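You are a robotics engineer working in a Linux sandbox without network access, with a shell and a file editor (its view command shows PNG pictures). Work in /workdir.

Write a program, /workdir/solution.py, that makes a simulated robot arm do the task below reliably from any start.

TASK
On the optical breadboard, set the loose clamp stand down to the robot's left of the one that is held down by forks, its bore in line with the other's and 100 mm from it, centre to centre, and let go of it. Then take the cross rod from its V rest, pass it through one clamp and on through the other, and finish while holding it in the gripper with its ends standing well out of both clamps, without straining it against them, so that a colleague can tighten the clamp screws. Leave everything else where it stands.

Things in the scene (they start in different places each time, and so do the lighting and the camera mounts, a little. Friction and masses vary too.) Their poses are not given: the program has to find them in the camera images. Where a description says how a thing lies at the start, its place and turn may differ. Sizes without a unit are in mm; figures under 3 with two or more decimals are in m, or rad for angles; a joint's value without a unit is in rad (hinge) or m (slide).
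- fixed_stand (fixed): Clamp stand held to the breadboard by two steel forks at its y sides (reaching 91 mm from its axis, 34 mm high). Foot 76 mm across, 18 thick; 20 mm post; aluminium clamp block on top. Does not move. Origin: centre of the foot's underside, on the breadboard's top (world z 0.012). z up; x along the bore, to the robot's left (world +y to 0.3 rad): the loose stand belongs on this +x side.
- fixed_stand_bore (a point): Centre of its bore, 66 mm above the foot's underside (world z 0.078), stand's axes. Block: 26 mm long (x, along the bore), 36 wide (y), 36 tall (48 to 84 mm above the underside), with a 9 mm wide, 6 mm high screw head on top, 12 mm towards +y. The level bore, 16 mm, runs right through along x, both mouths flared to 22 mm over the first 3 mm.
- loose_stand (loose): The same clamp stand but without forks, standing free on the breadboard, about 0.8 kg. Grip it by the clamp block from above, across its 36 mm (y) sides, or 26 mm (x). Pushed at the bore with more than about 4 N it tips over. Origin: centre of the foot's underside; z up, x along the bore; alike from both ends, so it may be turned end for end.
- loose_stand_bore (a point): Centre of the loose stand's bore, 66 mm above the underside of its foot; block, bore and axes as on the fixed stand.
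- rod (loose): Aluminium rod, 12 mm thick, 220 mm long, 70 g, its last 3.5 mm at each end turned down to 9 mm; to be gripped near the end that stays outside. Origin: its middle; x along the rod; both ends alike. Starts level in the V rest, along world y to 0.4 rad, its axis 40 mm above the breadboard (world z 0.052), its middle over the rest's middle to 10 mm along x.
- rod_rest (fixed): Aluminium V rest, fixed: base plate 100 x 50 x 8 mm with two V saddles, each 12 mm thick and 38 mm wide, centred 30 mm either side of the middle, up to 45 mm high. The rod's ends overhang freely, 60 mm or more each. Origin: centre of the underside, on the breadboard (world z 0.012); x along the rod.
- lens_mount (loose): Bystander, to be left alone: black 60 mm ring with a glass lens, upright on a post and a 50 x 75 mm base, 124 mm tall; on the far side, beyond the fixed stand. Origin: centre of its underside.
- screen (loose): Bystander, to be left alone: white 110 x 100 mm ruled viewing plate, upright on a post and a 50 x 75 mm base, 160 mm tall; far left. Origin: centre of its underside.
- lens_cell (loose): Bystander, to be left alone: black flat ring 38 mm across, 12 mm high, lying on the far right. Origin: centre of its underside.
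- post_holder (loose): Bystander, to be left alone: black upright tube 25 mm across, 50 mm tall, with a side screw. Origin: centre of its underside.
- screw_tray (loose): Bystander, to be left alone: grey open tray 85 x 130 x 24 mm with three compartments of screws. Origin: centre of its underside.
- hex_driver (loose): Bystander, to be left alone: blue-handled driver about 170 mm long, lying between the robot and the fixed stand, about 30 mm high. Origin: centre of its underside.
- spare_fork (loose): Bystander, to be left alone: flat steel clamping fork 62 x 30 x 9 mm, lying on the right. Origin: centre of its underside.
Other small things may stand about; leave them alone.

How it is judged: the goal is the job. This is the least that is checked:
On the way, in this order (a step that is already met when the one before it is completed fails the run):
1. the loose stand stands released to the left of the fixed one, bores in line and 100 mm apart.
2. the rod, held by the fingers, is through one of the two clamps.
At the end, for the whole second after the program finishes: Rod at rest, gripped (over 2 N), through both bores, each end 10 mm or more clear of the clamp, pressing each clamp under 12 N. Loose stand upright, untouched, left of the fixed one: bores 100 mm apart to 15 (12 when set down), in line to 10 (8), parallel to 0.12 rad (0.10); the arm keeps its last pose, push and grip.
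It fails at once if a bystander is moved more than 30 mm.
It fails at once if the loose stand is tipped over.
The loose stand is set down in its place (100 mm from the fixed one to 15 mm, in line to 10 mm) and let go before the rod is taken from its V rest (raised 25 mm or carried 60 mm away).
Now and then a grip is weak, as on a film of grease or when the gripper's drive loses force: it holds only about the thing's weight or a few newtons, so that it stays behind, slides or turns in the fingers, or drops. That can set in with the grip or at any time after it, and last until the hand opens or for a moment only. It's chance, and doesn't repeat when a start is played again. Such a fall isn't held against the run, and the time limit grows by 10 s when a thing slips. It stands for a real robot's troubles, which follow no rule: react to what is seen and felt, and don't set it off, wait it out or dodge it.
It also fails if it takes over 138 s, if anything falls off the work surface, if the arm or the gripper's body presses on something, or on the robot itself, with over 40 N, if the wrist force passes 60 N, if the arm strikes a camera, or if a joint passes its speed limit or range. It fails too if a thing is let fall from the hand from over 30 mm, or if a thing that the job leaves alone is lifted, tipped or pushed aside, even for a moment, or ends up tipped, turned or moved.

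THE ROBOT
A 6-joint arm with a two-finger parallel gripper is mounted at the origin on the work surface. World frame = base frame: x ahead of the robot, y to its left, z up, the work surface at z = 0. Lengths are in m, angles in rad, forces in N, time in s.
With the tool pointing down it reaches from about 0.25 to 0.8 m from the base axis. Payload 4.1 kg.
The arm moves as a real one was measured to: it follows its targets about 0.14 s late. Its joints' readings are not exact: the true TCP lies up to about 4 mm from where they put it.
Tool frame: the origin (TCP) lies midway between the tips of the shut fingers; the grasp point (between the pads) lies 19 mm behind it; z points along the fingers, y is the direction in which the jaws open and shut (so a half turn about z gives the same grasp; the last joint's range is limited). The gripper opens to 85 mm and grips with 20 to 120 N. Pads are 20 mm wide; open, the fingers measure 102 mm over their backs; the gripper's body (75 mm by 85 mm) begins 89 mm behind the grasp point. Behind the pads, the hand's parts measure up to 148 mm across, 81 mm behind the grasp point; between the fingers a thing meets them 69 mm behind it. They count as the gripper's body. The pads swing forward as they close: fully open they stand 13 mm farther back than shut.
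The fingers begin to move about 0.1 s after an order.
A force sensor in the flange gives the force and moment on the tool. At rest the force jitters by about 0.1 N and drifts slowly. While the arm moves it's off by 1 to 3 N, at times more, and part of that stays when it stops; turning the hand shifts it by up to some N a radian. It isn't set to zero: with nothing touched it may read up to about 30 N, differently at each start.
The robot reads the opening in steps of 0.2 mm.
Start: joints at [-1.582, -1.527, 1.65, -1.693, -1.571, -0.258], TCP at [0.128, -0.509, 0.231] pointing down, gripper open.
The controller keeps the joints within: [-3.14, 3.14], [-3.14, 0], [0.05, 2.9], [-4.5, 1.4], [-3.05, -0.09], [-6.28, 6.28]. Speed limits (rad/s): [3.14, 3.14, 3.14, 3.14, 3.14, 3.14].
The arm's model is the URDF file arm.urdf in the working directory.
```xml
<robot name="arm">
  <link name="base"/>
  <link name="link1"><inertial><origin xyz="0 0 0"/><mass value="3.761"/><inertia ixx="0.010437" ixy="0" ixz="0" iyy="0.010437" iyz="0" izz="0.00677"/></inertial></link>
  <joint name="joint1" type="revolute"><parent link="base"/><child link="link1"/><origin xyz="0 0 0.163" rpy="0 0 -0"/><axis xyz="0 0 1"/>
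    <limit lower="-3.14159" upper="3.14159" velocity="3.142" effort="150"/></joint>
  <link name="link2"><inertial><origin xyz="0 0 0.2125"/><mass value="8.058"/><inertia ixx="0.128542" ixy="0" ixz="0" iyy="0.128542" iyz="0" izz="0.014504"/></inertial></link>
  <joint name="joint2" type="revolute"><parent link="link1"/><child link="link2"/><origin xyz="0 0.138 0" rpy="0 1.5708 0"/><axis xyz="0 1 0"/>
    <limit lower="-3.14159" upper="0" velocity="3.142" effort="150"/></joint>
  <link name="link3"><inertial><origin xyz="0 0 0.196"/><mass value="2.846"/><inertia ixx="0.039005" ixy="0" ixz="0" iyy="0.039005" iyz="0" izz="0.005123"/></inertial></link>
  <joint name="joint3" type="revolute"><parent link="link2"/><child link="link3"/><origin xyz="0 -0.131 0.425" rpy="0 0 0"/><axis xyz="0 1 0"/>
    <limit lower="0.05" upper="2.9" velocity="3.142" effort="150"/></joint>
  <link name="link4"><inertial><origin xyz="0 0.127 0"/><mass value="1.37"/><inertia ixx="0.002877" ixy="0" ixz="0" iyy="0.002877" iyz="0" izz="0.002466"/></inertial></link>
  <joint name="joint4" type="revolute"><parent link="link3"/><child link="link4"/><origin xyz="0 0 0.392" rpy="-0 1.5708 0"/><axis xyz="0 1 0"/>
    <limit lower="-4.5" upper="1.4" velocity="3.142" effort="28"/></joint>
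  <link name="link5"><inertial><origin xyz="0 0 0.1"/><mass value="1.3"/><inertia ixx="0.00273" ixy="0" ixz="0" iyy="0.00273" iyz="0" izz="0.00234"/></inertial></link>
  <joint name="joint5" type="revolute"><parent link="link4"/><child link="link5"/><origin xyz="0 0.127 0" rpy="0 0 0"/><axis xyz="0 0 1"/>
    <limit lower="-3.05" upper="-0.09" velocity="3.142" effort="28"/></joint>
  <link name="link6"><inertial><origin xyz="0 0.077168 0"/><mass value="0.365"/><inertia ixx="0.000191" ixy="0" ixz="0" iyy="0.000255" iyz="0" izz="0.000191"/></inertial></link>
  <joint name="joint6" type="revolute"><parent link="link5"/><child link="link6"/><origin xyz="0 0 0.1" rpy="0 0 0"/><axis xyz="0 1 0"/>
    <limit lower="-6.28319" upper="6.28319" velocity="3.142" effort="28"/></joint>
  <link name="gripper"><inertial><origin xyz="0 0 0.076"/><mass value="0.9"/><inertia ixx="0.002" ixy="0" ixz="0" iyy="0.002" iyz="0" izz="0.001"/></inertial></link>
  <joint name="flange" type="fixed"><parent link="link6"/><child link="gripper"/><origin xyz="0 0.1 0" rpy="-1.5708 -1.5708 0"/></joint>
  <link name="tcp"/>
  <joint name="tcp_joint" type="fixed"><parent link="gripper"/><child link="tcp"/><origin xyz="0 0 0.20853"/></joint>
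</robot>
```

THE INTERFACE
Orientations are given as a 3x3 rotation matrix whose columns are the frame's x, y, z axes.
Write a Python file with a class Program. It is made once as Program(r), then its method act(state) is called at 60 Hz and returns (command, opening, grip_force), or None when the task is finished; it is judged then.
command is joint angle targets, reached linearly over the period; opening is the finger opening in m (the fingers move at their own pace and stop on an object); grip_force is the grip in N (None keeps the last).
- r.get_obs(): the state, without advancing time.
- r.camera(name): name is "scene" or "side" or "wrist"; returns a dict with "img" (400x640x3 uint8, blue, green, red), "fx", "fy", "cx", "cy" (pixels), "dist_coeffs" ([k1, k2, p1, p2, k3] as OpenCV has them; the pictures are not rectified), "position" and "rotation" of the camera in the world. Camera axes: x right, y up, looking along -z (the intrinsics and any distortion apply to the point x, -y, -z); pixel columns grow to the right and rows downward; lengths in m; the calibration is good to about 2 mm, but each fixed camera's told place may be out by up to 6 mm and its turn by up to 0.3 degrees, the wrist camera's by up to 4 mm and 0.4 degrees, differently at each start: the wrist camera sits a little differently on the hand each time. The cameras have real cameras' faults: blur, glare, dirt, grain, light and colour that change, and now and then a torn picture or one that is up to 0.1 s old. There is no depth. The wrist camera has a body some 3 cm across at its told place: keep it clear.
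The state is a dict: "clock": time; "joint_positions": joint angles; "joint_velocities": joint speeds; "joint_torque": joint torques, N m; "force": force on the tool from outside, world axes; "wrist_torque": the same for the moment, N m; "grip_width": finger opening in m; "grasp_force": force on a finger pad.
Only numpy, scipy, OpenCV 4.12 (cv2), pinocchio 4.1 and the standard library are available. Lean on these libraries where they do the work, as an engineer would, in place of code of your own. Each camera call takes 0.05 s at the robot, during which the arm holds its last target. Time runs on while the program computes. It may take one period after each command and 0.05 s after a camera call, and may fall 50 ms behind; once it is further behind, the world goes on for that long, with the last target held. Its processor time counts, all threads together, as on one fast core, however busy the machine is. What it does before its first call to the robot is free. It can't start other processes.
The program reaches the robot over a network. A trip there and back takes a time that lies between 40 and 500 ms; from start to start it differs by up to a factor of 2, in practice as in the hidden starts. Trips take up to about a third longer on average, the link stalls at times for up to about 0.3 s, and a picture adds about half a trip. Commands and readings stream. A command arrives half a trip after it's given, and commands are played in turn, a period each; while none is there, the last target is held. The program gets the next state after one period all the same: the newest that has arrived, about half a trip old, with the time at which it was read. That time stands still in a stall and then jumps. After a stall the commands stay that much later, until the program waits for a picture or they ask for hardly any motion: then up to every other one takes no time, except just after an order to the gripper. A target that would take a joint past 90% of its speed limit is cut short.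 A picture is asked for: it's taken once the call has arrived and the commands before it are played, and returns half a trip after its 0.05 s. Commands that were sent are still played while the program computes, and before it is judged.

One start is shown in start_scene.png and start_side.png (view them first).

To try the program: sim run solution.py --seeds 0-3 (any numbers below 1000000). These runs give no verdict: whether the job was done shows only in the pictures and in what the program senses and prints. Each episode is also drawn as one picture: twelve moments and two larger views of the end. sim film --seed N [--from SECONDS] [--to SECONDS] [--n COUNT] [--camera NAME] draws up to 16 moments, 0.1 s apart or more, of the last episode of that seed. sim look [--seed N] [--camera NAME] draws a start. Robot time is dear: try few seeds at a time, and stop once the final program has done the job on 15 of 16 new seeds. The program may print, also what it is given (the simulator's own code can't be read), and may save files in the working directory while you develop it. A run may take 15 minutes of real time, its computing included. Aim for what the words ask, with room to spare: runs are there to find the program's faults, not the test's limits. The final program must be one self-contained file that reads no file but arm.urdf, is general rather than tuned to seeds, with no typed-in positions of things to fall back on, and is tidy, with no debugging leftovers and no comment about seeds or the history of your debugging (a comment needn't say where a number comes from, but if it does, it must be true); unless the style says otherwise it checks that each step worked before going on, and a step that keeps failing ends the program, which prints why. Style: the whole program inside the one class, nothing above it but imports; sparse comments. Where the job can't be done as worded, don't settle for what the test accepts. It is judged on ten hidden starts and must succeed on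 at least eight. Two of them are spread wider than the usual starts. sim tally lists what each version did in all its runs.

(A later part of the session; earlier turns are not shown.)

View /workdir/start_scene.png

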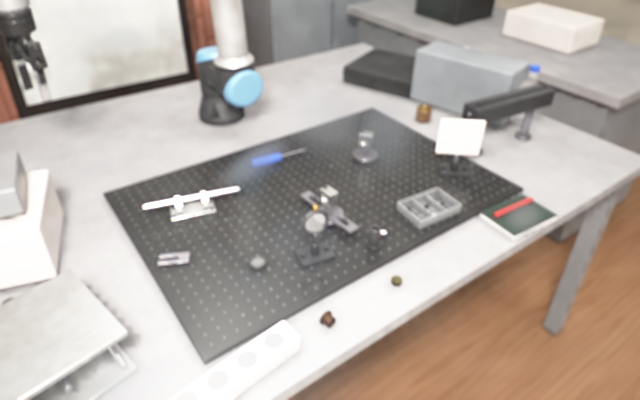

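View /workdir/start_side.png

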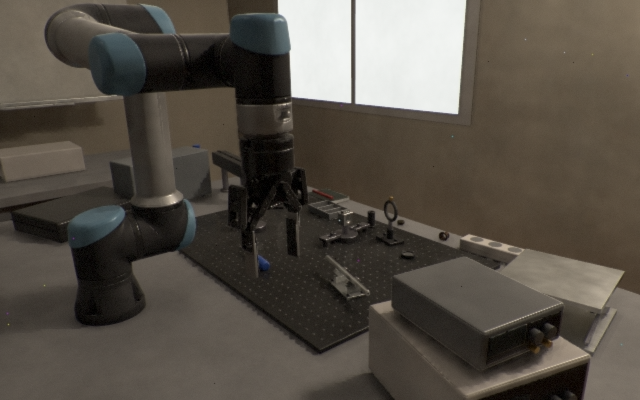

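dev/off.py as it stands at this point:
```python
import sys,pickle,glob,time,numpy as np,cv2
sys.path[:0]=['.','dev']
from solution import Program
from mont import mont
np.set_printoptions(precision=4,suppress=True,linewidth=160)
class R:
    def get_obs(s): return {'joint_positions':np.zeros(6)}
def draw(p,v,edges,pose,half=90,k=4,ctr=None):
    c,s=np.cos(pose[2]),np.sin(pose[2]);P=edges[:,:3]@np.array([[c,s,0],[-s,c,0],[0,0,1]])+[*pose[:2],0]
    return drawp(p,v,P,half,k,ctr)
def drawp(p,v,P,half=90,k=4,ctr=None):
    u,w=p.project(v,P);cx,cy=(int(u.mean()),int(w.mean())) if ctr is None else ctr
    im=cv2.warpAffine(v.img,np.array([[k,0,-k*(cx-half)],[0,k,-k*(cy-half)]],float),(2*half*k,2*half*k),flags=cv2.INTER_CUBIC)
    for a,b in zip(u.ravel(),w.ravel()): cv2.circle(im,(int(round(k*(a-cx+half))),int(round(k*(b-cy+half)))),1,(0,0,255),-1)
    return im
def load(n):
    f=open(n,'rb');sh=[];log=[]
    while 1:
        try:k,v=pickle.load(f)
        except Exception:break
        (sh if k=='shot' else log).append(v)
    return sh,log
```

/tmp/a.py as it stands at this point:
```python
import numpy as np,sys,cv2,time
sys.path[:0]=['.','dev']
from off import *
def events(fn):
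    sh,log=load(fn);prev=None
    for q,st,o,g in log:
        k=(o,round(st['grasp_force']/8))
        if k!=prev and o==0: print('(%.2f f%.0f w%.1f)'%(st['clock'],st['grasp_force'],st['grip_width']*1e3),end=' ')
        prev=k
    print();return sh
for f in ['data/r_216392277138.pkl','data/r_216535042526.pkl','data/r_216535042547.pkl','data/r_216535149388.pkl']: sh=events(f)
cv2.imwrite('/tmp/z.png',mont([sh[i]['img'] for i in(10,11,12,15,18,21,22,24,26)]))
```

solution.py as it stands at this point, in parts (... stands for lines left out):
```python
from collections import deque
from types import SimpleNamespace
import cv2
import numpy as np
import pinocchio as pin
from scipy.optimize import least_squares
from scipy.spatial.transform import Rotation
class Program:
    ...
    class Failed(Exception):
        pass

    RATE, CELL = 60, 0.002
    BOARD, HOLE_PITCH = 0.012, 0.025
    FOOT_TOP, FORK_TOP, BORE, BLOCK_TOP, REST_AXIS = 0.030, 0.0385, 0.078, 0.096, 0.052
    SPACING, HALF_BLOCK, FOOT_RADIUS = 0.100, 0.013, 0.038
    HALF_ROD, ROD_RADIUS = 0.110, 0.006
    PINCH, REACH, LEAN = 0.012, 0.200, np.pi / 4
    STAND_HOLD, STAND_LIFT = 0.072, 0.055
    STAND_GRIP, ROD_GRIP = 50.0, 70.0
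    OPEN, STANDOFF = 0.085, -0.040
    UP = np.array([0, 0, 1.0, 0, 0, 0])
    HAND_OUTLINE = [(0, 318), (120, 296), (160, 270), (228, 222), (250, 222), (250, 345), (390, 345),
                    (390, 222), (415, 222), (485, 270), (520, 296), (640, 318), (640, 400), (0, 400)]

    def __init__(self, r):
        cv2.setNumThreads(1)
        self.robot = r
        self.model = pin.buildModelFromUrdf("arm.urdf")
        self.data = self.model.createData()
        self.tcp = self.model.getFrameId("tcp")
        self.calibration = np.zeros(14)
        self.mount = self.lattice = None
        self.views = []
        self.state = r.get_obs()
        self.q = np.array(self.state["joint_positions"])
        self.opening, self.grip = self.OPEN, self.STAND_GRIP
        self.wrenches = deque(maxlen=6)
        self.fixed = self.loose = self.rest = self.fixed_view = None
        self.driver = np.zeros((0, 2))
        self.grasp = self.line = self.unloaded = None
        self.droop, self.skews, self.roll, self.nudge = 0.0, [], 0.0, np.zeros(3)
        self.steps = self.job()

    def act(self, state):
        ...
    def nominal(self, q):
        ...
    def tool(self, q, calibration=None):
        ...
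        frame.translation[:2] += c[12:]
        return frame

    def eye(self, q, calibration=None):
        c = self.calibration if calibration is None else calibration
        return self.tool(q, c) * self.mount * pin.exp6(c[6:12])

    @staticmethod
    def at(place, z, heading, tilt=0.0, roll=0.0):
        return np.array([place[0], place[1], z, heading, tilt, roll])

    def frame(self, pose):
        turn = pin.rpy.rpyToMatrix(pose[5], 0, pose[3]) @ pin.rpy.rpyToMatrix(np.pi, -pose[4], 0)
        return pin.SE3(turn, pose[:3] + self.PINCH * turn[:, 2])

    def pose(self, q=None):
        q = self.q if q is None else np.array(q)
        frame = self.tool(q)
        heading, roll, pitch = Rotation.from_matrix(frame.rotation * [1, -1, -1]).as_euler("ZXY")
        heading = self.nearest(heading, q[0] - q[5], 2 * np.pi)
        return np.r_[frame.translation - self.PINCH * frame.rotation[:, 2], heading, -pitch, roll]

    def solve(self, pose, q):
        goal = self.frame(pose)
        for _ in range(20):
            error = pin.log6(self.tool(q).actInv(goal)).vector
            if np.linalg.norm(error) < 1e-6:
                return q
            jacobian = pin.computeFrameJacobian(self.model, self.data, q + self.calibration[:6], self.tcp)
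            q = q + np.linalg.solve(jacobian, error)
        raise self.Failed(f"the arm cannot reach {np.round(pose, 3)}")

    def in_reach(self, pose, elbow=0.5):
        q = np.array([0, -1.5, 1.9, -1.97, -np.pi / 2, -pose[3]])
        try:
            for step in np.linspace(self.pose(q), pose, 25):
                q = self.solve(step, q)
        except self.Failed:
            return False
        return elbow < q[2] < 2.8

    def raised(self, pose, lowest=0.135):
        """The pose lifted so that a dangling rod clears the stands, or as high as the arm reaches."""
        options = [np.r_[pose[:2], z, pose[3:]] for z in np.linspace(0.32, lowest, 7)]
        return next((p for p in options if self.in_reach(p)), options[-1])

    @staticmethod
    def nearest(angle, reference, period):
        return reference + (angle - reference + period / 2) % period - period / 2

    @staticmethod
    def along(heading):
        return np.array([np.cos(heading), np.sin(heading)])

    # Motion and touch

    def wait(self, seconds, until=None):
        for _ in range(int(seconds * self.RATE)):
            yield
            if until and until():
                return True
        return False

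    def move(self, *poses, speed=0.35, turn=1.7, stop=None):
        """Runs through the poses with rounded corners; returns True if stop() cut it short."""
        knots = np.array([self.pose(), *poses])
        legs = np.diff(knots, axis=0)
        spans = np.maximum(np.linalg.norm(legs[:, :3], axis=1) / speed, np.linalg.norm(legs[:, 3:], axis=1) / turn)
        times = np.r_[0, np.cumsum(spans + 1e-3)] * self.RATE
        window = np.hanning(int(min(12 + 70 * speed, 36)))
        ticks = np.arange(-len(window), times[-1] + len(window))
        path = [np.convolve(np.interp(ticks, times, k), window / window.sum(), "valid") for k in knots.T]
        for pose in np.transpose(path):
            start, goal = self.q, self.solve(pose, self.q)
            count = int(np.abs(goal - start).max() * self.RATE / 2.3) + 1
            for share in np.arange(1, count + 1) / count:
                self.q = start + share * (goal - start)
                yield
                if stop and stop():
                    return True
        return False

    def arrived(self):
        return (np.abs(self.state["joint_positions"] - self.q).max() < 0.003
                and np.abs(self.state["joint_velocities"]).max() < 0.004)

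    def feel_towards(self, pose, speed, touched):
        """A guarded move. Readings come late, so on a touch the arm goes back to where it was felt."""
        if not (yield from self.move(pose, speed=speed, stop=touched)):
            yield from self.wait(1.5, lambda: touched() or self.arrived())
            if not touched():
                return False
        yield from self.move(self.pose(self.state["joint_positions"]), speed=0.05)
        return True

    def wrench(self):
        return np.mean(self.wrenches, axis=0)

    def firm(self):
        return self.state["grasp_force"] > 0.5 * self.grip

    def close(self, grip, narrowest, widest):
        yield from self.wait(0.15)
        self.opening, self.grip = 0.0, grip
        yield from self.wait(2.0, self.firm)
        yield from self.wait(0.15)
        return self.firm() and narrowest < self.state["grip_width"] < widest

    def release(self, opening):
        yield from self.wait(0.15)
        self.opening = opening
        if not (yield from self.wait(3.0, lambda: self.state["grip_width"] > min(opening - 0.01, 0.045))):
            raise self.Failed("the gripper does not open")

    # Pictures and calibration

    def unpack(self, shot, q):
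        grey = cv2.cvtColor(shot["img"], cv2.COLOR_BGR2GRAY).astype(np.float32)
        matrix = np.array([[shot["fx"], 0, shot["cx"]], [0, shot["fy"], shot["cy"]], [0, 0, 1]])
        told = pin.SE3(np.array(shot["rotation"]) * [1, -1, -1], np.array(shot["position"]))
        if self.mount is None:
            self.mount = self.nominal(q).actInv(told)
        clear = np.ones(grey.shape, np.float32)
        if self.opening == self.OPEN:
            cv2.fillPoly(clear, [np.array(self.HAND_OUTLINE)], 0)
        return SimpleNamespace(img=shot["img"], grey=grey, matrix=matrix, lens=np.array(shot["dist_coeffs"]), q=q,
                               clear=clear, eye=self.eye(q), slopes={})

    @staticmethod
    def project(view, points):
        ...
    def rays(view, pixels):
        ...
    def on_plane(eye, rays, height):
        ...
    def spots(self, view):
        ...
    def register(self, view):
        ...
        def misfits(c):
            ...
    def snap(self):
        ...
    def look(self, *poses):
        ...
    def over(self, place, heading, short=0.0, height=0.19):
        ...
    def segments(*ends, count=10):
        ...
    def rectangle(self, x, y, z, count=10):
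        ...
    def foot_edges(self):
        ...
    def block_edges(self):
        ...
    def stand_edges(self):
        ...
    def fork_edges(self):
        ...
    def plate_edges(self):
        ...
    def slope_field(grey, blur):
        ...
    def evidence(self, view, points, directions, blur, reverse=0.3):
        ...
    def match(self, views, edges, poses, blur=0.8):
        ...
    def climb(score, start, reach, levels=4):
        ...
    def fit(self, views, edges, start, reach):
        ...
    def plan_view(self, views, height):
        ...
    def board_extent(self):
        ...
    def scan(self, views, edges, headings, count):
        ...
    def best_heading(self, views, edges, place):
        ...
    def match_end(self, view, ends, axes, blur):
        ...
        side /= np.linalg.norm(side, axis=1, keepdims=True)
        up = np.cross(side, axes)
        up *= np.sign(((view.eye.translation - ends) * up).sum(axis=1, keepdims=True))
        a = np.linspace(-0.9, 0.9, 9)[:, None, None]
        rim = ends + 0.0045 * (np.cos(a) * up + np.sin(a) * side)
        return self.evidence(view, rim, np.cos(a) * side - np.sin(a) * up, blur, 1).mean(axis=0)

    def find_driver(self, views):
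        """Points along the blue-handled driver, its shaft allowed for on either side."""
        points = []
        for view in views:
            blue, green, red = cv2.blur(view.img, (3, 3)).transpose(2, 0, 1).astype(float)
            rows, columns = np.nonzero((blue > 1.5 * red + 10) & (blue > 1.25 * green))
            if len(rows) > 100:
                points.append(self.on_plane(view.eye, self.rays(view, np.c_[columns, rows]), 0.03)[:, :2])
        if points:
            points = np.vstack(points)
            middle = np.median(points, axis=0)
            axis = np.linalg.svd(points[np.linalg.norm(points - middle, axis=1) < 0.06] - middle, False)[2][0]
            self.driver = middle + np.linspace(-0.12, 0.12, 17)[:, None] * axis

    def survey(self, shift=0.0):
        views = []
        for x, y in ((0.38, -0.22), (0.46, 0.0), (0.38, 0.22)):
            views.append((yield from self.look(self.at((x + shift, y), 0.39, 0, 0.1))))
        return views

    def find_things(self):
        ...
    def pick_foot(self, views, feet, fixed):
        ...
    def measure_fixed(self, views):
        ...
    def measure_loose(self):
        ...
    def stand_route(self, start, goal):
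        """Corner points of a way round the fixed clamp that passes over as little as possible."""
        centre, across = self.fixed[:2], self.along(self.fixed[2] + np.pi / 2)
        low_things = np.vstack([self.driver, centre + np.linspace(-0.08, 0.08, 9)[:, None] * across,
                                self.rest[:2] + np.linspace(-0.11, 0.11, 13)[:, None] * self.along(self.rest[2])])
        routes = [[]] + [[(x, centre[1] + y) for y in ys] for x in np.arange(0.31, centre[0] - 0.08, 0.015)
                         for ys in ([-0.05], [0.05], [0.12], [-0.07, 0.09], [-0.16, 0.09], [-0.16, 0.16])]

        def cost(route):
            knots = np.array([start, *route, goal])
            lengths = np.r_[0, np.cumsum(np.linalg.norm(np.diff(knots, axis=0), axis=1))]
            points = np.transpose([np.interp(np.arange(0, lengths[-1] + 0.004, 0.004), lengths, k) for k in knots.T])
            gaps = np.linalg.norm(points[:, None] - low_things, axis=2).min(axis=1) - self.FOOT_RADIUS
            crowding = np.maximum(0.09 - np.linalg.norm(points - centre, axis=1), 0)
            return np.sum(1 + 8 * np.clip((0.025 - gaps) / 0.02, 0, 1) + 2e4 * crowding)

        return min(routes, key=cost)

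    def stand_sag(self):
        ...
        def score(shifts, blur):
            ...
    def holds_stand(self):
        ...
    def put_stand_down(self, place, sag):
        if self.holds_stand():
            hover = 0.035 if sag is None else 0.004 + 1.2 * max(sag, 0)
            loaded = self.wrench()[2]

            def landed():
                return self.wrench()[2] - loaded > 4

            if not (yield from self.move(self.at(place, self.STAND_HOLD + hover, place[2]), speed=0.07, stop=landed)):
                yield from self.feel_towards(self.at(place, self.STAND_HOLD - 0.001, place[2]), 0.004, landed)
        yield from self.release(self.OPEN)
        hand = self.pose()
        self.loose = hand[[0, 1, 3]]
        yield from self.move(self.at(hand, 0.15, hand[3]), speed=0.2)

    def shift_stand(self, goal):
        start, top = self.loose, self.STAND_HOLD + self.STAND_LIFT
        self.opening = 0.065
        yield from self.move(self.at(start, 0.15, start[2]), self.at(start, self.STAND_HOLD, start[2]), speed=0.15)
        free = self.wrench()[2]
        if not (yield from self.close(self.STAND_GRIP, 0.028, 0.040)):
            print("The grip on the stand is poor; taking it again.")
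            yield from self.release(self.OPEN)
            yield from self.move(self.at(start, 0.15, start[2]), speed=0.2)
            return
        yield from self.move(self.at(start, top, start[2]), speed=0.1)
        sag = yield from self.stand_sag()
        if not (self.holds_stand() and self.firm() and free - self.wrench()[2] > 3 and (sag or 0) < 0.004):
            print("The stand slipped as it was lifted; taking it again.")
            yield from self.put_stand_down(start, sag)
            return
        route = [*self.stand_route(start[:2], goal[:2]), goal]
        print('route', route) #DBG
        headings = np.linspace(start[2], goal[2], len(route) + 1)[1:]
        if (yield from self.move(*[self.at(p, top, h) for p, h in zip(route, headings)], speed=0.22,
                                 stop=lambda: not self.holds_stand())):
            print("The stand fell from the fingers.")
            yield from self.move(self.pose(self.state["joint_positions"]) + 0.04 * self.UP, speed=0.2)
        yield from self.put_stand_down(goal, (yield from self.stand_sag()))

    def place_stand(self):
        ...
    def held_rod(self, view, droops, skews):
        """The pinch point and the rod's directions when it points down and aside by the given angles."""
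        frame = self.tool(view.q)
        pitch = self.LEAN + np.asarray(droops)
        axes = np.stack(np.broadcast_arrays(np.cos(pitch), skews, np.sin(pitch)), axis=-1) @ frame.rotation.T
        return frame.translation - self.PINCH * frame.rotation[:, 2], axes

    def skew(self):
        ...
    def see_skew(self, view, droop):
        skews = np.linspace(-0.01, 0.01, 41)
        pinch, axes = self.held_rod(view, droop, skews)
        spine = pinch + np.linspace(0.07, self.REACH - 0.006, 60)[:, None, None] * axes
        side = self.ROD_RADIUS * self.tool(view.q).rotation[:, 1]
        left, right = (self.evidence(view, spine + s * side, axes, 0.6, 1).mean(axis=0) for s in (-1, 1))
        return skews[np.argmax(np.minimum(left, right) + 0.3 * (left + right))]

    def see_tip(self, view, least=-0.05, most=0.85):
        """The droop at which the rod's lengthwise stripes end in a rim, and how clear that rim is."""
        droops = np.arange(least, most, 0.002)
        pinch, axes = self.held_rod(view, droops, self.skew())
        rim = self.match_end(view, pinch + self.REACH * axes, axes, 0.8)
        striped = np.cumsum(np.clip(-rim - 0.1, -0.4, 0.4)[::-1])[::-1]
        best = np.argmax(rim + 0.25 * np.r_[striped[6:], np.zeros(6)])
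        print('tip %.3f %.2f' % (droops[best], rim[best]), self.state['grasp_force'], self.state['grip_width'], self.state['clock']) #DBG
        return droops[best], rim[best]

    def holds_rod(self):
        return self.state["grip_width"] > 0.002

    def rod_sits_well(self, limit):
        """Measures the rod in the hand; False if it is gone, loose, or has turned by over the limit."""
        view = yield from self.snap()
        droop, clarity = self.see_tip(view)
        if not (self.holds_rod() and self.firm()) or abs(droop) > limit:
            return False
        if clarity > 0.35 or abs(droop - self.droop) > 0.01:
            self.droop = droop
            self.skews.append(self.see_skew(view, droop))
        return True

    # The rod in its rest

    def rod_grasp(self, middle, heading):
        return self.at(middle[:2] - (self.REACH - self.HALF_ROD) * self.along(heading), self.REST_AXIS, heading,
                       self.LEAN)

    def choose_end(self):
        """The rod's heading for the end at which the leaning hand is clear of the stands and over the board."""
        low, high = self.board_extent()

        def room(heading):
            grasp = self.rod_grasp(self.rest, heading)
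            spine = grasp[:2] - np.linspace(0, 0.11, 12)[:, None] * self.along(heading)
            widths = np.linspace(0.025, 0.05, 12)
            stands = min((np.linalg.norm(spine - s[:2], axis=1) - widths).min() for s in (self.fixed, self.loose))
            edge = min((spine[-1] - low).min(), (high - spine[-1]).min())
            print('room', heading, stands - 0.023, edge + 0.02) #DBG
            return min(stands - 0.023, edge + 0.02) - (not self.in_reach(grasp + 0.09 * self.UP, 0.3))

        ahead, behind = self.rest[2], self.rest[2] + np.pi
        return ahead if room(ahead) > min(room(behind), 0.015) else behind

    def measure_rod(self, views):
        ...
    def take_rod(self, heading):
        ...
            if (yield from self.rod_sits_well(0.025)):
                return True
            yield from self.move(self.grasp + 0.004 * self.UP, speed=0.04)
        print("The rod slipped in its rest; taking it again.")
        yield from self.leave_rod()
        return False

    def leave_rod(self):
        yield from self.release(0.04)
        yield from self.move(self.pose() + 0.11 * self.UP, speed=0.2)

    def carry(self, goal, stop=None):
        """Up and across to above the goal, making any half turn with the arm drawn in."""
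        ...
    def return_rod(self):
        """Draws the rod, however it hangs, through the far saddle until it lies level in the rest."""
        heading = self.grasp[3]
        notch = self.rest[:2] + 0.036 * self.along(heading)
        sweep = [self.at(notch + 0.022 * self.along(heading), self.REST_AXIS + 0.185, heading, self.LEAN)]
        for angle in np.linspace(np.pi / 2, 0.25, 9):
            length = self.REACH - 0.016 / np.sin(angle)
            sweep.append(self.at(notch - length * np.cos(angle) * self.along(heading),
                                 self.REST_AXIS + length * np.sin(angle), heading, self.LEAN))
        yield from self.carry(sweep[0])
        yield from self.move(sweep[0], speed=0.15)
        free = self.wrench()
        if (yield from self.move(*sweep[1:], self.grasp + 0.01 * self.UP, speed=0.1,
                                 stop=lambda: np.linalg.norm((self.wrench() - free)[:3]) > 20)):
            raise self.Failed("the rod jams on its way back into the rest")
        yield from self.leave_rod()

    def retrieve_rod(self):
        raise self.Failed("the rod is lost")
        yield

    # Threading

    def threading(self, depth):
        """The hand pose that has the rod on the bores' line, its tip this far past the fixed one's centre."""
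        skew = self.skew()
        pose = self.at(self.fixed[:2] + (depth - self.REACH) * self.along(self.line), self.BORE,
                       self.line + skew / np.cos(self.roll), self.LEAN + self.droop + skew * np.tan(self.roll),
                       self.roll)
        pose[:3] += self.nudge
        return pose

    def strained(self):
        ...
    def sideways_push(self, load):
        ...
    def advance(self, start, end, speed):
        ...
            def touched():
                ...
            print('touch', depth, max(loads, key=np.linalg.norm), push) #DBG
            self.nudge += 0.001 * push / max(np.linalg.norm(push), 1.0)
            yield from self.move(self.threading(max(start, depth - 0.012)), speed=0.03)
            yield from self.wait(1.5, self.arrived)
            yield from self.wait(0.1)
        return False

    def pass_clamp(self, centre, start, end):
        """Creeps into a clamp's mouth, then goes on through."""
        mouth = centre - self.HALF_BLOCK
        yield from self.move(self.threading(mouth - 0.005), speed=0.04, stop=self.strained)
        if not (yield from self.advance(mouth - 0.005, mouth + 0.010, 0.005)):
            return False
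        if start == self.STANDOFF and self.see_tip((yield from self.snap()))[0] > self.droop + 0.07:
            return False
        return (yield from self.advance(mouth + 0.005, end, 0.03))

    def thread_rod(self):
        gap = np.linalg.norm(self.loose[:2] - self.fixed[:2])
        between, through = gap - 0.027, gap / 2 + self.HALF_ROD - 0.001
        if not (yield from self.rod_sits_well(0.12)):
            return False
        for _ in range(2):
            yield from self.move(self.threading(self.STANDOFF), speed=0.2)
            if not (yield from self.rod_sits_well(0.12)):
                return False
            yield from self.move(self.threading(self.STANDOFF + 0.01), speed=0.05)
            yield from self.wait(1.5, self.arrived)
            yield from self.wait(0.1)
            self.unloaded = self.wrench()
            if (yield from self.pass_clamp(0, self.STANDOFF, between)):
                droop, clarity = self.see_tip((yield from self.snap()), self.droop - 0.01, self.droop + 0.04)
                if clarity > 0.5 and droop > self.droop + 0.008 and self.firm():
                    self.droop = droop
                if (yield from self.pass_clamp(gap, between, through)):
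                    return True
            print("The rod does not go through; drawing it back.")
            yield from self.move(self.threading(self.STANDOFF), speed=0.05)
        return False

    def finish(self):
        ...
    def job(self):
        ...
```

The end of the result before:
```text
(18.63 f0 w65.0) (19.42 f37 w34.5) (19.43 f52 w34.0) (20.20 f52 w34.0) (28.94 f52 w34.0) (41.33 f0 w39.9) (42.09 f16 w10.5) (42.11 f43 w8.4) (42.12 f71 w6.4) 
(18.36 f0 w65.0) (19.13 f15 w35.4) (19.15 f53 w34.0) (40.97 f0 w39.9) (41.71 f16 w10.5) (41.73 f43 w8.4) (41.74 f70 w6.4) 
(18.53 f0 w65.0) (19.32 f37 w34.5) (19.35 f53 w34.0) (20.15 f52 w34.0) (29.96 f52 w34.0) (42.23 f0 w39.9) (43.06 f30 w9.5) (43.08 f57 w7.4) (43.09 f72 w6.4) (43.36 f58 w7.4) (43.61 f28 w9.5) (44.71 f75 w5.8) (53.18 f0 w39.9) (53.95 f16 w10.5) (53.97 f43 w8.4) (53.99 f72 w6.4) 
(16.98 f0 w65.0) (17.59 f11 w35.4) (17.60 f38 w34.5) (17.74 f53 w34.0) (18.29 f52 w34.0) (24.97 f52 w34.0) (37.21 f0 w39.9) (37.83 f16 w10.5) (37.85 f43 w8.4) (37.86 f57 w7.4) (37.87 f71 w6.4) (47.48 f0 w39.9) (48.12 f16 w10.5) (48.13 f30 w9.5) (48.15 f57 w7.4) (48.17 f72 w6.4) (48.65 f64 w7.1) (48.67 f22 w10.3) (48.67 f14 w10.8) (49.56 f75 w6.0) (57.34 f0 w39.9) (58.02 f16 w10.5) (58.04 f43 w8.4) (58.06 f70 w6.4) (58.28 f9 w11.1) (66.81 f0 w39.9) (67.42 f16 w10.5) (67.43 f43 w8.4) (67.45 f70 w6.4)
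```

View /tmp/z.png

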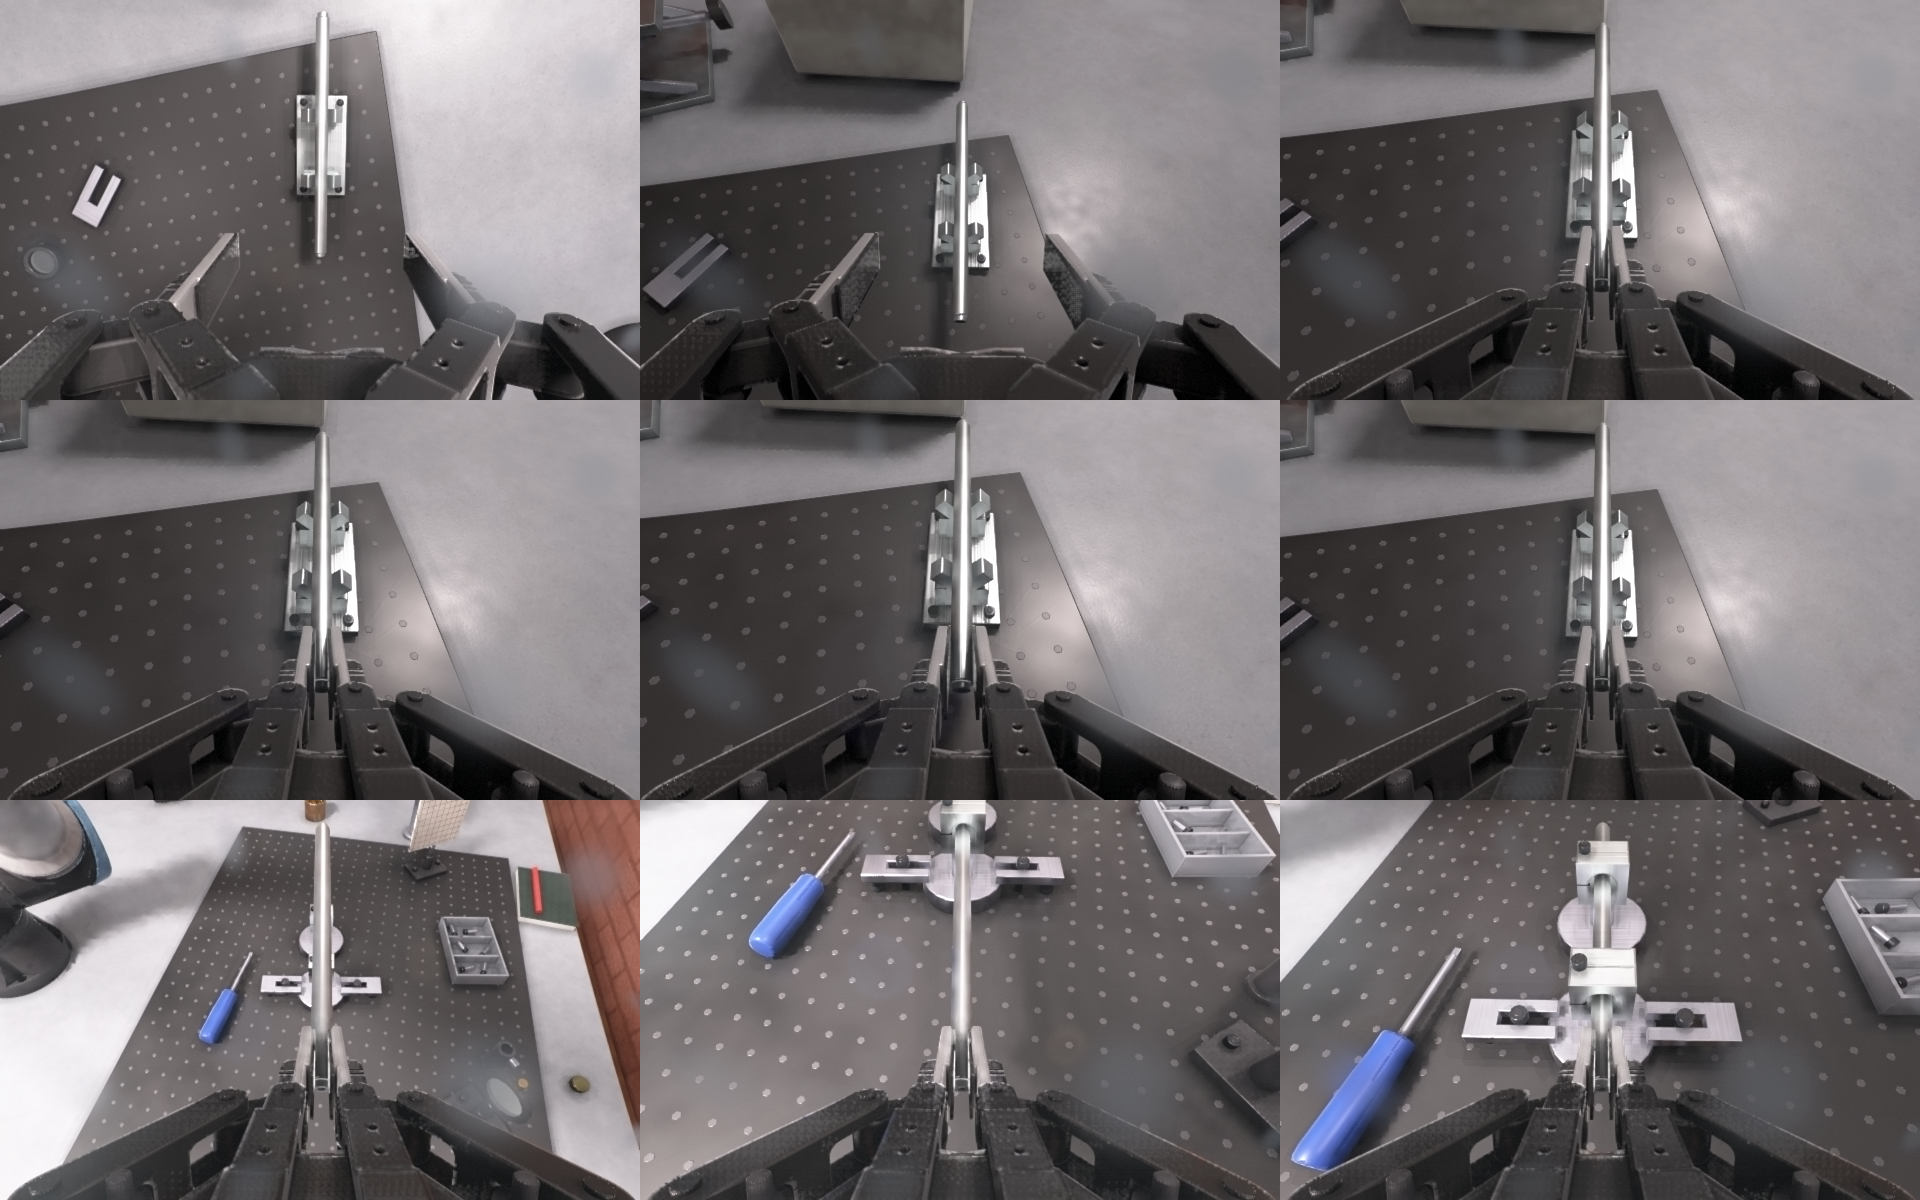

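```bash
cd /workdir; python3 - <<'E'
s=open('solution.py').read()
def rep(a,b):
    global s
    assert a in s,a
    s=s.replace(a,b)
def between(a,b,new):
    global s
    i=s.index(a);j=s.index(b,i) if b else len(s)
    s=s[:i]+new+s[j:]
rep("PINCH, REACH, LEAN = 0.012, 0.200, np.pi / 4","PINCH, REACH = 0.012, 0.200\n    LEANS = np.radians([45, 37, 30, 22, 10])")
s=s.replace("self.LEAN)","self.lean)").replace("self.LEAN +","self.lean +")
rep("self.droop, self.skews, self.roll, self.nudge = 0.0, [], 0.0, np.zeros(3)","self.lean, self.roll = self.LEANS[0], 0.0\n        self.droop, self.skews, self.nudge = 0.0, [], np.zeros(3)")
rep("    HAND_OUTLINE =","""    # Half sizes along tool x and y, and from where to where behind the TCP
    HAND_BOXES = [(0.011, 0.036, 0, 0.05), (0.02, 0.06, 0.04, 0.08), (0.02, 0.074, 0.07, 0.125),
                  (0.0375, 0.0425, 0.108, 0.21)]
    # Pixels of the wrist picture that the open hand covers
    HAND_OUTLINE =""")
rep("hover = 0.035 if sag is None else 0.004 + 1.2 * max(sag, 0)","hover = 0.035 if sag is None else 0.0035 + 1.1 * max(sag, 0)")
rep("(sag or 0) < 0.004","(sag or 0) < 0.008")
between("    def find_driver","    def survey",s[s.index("    def find_driver"):s.index("    def survey")]+'''    def low_things(self):
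        forks = self.fixed[:2] + np.linspace(-0.08, 0.08, 9)[:, None] * self.along(self.fixed[2] + np.pi / 2)
        rest = self.rest[:2] + np.linspace(-0.11, 0.11, 13)[:, None] * self.along(self.rest[2])
        return np.vstack([self.driver, forks, rest])

''')
between("        centre, across = self.fixed","        routes =","        centre, low_things = self.fixed[:2], self.low_things()\n")
between("    def see_tip","    def holds_rod",'''    def see_tip(self, view, least=-0.02, most=0.85):
        """The droop at which the rod's lengthwise stripes end in a rim, and how clear that rim is."""
        droops = np.arange(least, most, 0.002)
        pinch, axes = self.held_rod(view, droops, self.skew())
        rim = self.match_end(view, pinch + self.REACH * axes, axes, 0.8)
        rim[self.project(view, pinch + self.REACH * axes)[1] < 10] = 0
        striped = np.cumsum(np.minimum(-rim - 0.1, 0.12)[::-1])[::-1]
        best = np.argmax(rim + 0.3 * np.r_[striped[6:], np.zeros(6)] + 0.3 * (np.abs(droops - self.droop) < 0.007))
        print('tip %.3f %.2f' % (droops[best], rim[best]), round(self.state['grasp_force']), self.state['grip_width'], self.state['clock']) #DBG
        return droops[best], rim[best]

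    def tip_in_view(self):
        return self.lean + self.droop > np.radians(43)

''')
between("        if not (self.holds_rod() and self.firm()) or abs","    # The rod in its rest",'''        if not self.tip_in_view() and clarity < 0.35:
            droop = self.droop
        if not (self.holds_rod() and self.firm()) or droop > limit:
            return False
        if clarity > 0.35 or droop > self.droop + 0.01:
            self.droop = droop
        self.skews.append(self.see_skew(view, self.droop))
        return True

''')
between("    def choose_end","    def leave_rod",'''    def hand_room(self, pose):
        """The gap between the hand and the two clamp blocks, or its overhang where tall things may stand."""
        block = [(x, y, z) for x in (-0.013, 0.013) for y in (-0.018, 0, 0.018) for z in (0.06, 0.08, self.BLOCK_TOP)]
        block += [(x, y, 0.102) for x in (-0.004, 0.004) for y in (-0.015, 0.015)]
        points = np.vstack([block @ pin.rpy.rpyToMatrix(0, 0, s[2]).T + [*s[:2], 0] for s in (self.fixed, self.loose)])
        frame = self.frame(pose)
        x, y, z = ((points - frame.translation) @ frame.rotation).T
        gaps = [np.linalg.norm(np.maximum([np.abs(x) - a, np.abs(y) - b, np.maximum(near + z, -z - far)], 0), axis=0)
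                for a, b, near, far in self.HAND_BOXES]
        low, high = self.board_extent()
        tail = pose[:2] - 0.155 * frame.rotation[:2, 2]
        inside = min((tail - low).min(), (high - tail).min()) + 0.025
        off_far_left = ((low + (high - low) * [0.45, 0.72]) - tail).max()
        print('room', pose, np.min(gaps), inside, off_far_left) #DBG
        return min(np.min(gaps), inside, off_far_left)

    def plan_hold(self):
        """Chooses the lean, the roll for threading and the rod's end; returns the heading to grip it at."""
        for self.lean in self.LEANS:
            for self.roll in np.linspace(0, -0.7, 8):
                if self.in_reach(self.threading(self.STANDOFF) + 0.055 * self.UP, 0.4):
                    break
            else:
                continue
            for heading in (self.rest[2], self.rest[2] + np.pi):
                grasp = self.rod_grasp(self.middle, heading)
                if self.hand_room(grasp) > 0.007 and self.in_reach(grasp + 0.11 * self.UP, 0.3):
                    return heading
        raise self.Failed("there is no room for the hand to take and thread the rod")

    def measure_rod(self, views):
        """Finds the rod's place along the rest from its two ends; False if it is not there."""
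        axis = np.r_[self.along(self.rest[2]), 0]
        middles = np.r_[self.rest[:2], self.REST_AXIS] + np.arange(-0.03, 0.03, 0.00025)[:, None] * axis
        ends = [np.mean([self.match_end(view, middles + self.HALF_ROD * out, np.tile(out, (len(middles), 1)), 0.8)
                         for view in views], axis=0) for out in (axis, -axis)]
        both = np.minimum(*ends) + 0.5 * np.add(*ends)
        self.middle = middles[np.argmax(both)]
        print('rod', self.rest, self.middle, both.max(), np.sort(both[np.abs(np.arange(len(both)) - both.argmax()) > 16])[-1]) #DBG
        return both.max() > 0.2

    def take_rod(self):
        """Lifts the rod off its rest, gripping anew if it slips; False if it is not in the rest."""
        self.opening, self.droop, self.skews, self.nudge = self.OPEN, 0.0, [], np.zeros(3)
        self.middle = self.rest
        heading = self.plan_hold()
        views = [(yield from self.look(self.over(self.rest, heading, -0.025, 0.23)))]
        views.append((yield from self.look(self.rod_grasp(self.rest, heading) + 0.09 * self.UP)))
        self.rest = self.fit(views, self.plate_edges(), self.rest, (0.003, 0.003, 0.03))[0]
        if not self.measure_rod(views):
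            return False
        heading, self.opening = self.plan_hold(), 0.04
        yield from self.move(self.rod_grasp(self.middle, heading) + 0.085 * self.UP)
        for _ in range(5):
            self.grasp, free = self.rod_grasp(self.middle, heading), self.wrench()
            if (yield from self.move(self.grasp, speed=0.1, stop=lambda: np.linalg.norm((self.wrench() - free)[:3]) > 8)):
                raise self.Failed("something is in the way of the rod's end")
            self.droop, self.skews = 0.003, []
            if (yield from self.close(self.ROD_GRIP, 0.002, 0.014)):
                yield from self.move(self.grasp + 0.02 * self.UP, speed=0.06, stop=lambda: not self.firm())
                if (yield from self.rod_sits_well(0.02)):
                    return True
                yield from self.move(self.grasp + 0.003 * self.UP, speed=0.04)
            print("The rod slipped in its rest; taking it again.")
            yield from self.release(0.04)
            if not self.measure_rod([(yield from self.look(self.grasp + 0.05 * self.UP))]):
                yield from self.leave_rod()
                return False
        raise self.Failed("the rod keeps slipping")

''')
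rep("self.grasp = self.line","self.middle = self.grasp = self.line")
between("    def retrieve_rod","    # Threading",'''    @staticmethod
    def rod_axes(rods):
        """Directions along and across rods given as (x, y, z, heading, slope)."""
        heading, slope = rods[:, 3], rods[:, 4]
        return (np.c_[np.cos(heading) * np.cos(slope), np.sin(heading) * np.cos(slope), np.sin(slope)],
                np.c_[-np.sin(heading), np.cos(heading), 0 * heading])

    def match_streak(self, views, rods):
        """How well each rod pose covers a bright streak that stops at its ends."""
        axes, sides = self.rod_axes(rods)
        stations = np.linspace(-0.135, 0.135, 55)
        spine = rods[:, None, :3] + stations[:, None] * axes[:, None]
        total = 0
        for view in views:
            light = np.log(cv2.GaussianBlur(view.grey, (0, 0), 1) + 15)
            light[view.clear == 0] = np.nan
            left, *core, right = (cv2.remap(light, *self.project(view, spine + offset * sides[:, None]),
                                            cv2.INTER_LINEAR, borderValue=np.nan)
                                  for offset in (-0.01, -0.002, 0.002, 0.01))
            streak = np.nan_to_num(np.tanh((np.mean(core, axis=0) - np.maximum(left, right)) / 0.4))
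            total += np.where(np.abs(stations) < self.HALF_ROD, streak - 0.1, 0.1 - np.maximum(streak, 0)).mean(axis=1)
        return total / len(views)

    def fit_streak(self, views, rod, reach):
        """Refines a rod pose by shifts along, across and up, and by turns."""
        basis = np.eye(5)
        basis[:2, :3] = np.vstack(self.rod_axes(rod[None]))
        shift, score = self.climb(lambda shifts, _: self.match_streak(views, rod + shifts @ basis), np.zeros(5), reach, 3)
        return rod + shift @ basis, score

    def find_fallen_rod(self):
        lying = self.BOARD + self.ROD_RADIUS
        views = yield from self.survey(0.03)
        edges = self.segments(*[((-0.11, y, lying), (0.11, y, lying)) for y in (-0.004, -0.002, 0.002, 0.004)], count=40)
        fits = [self.fit_streak(views, np.r_[p[:2], lying, p[2], 0], (0.05, 0.008, 0, 0.06, 0))
                for p in self.scan(views, edges, np.arange(0, np.pi, 0.05), 8)]
        print('fallen', *fits, sep='\\n') #DBG
        rod = max(fits, key=lambda f: f[1])[0]
        aside, views = 0.07 * self.along(rod[3] + np.pi / 2), []
        for place in (rod[:2] + aside, rod[:2] - aside):
            views.append((yield from self.look(self.over(place, rod[3], 0.0, 0.25))))
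        for reach in ((0, 0.015, 0.03, 0.08, 0.25), (0.03, 0.002, 0, 0.01, 0), (0, 0.003, 0.006, 0.02, 0.05)):
            rod, score = self.fit_streak(views, rod, reach)
        print('close', rod, score) #DBG
        if score < 0.15:
            raise self.Failed("the rod cannot be found")
        if rod[2] < lying + 0.008:
            rod[[2, 4]] = lying, 0
        return rod

    def retrieve_rod(self):
        """Picks the rod up from where it fell and lays it in its rest."""
        self.opening = self.OPEN
        yield from self.move(self.raised(self.pose()))
        rod = yield from self.find_fallen_rod()
        axis = self.rod_axes(rod[None])[0][0]
        things = np.vstack([self.low_things(), self.fixed[:2], self.loose[:2]])
        offset = max((0, 0.02, -0.02, 0.06, -0.06), key=lambda o: min(
            np.linalg.norm(things - rod[:2] - o * axis[:2], axis=1).min(), 0.06))
        place = rod[:3] + offset * axis
        height = max(place[2], self.BOARD + self.PINCH + 0.0015)
        hold = self.at(place, height, rod[3], rod[4])
        self.opening = 0.03
        yield from self.move(hold + 0.12 * self.UP, hold + 0.02 * self.UP, speed=0.15)
        yield from self.wait(1.5, self.arrived)
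        free = self.wrench()
        yield from self.feel_towards(hold, 0.008, lambda: self.wrench()[2] - free[2] > 3)
        if (yield from self.close(self.ROD_GRIP, 0.002, 0.014)):
            heading = self.nearest(self.rest[2], rod[3], np.pi)
            lay = self.at(self.rest[:2] + (offset if abs(offset) > 0.03 else 0) * self.along(heading),
                          self.REST_AXIS + height - place[2] + 0.005, heading)
            if not (yield from self.move(np.r_[hold[:2], 0.15, hold[3:]], np.r_[lay[:2], 0.15, lay[3:]], speed=0.25,
                                         stop=lambda: not self.holds_rod())):
                yield from self.move(lay, speed=0.1)
        yield from self.leave_rod()

''')
between("    def pass_clamp",None,'''    def enter(self, centre):
        """Creeps into the mouth of the clamp with this centre."""
        mouth = centre - self.HALF_BLOCK
        yield from self.move(self.threading(mouth - 0.005), speed=0.04, stop=self.strained)
        return (yield from self.advance(mouth - 0.005, mouth + 0.010, 0.005))

    def feed_through(self):
        gap = np.linalg.norm(self.loose[:2] - self.fixed[:2])
        if not (yield from self.enter(0)):
            return False
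        droop, clarity = self.see_tip((yield from self.snap()))
        if not self.holds_rod() or (droop > self.droop + 0.12 and (self.tip_in_view() or clarity > 0.35)):
            return False
        if not (yield from self.advance(-0.008, gap - 0.027, 0.03)):
            return False
        droop, clarity = self.see_tip((yield from self.snap()), self.droop - 0.01, self.droop + 0.04)
        if clarity > 0.5 and droop > self.droop + 0.008 and self.firm():
            self.droop = droop
        return ((yield from self.enter(gap))
                and (yield from self.advance(gap - 0.008, gap / 2 + self.HALF_ROD - 0.001, 0.03)))

    def confirm(self):
        for _ in range(3):
            if not self.firm():
                print("The grip has gone slack; taking the threaded rod again.")
                yield from self.release(0.03)
                yield from self.close(self.ROD_GRIP, 0.002, 0.014)
                yield from self.move(self.pose() + 0.001 * self.UP, speed=0.01)
            view = yield from self.snap()
            through = self.see_tip(view, self.droop - 0.02, self.droop + 0.028)[1] > 0.25 or not self.tip_in_view()
            if self.holds_rod() and self.firm() and through:
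                stand, score = self.fit([view], self.stand_edges(), self.loose, (0.004, 0.004, 0))
                print('final', stand - self.loose, score, self.wrench() - self.unloaded, np.array(self.skews), self.nudge, self.roll, self.lean) #DBG
                if score < 0.15:
                    raise self.Failed("the loose stand is no longer seen in its place")
                if np.linalg.norm((self.wrench() - self.unloaded)[:3]) > 6:
                    raise self.Failed("the rod is strained against the clamps")
                return True
        return False

    def thread_rod(self):
        yield from self.carry(self.threading(self.STANDOFF), stop=lambda: not self.holds_rod())
        if not (yield from self.rod_sits_well(0.12)):
            return False
        for _ in range(2):
            yield from self.move(self.threading(self.STANDOFF), speed=0.2)
            if not (yield from self.rod_sits_well(0.12)):
                return False
            self.unloaded = self.wrench()
            if (yield from self.feed_through()) and (yield from self.confirm()):
                return True
            print("The rod does not go through; drawing it back.")
            yield from self.move(self.threading(self.STANDOFF), speed=0.05)
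        return False

    def job(self):
        yield from self.find_things()
        yield from self.place_stand()
        self.line = np.arctan2(self.loose[1] - self.fixed[1], self.loose[0] - self.fixed[0])
        for _ in range(4):
            if (yield from self.take_rod()):
                if (yield from self.thread_rod()):
                    print("Done: the rod is held through both clamps.")
                    return
                if self.holds_rod():
                    print("The rod has slipped; it goes back to its rest.")
                    yield from self.return_rod()
                    continue
            print("The rod is neither in the hand nor in its rest; looking for it.")
            yield from self.retrieve_rod()
        raise self.Failed("the rod cannot be taken and threaded")
''')
rep('''        return (yield from self.advance(mouth - 0.005, mouth + 0.010, 0.005))''','''        return (yield from self.advance(mouth - 0.005, mouth + 0.010, 0.005))''')
rep('''            self.unloaded = self.wrench()
            if (yield from self.feed''','''            yield from self.move(self.threading(self.STANDOFF + 0.01), speed=0.05)
            yield from self.wait(1.5, self.arrived)
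            self.unloaded = self.wrench()
            if (yield from self.feed''')
open('solution.py','w').write(s)
E
cat > /tmp/a.py <<'E'
import numpy as np,sys,cv2,time,glob,io,contextlib
sys.path[:0]=['.','dev']
from off import *
for fn in sorted(glob.glob('data/r_*')):
  try: sh,log=load(fn)
  except Exception: continue
  if len(sh)<12: continue
  p=Program(R());out=[];p.droop=.003;p.skews=[-.003]
  for c in sh:
    p.calibration=c['cal'];p.opening=c['opening'];v=p.unpack(c,c['q'])
    if c['opening']==0 and p.pose(c['q'])[4]>.5:
      with contextlib.redirect_stdout(io.StringIO()): out.append('%.3f/%.1f'%p.see_tip(v))
  print(fn,*out)
E
python3 /tmp/a.py
```

```text
Traceback (most recent call last):
  File "/tmp/a.py", line 12, in <module>
    with contextlib.redirect_stdout(io.StringIO()): out.append('%.3f/%.1f'%p.see_tip(v))
                                                                           ~~~~~~~~~^^^
  File "/workdir/solution.py", line 619, in see_tip
    print('tip %.3f %.2f' % (droops[best], rim[best]), round(self.state['grasp_force']), self.state['grip_width'], self.state['clock']) #DBG
                                                             ~~~~~~~~~~^^^^^^^^^^^^^^^
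KeyError: 'grasp_force'
```

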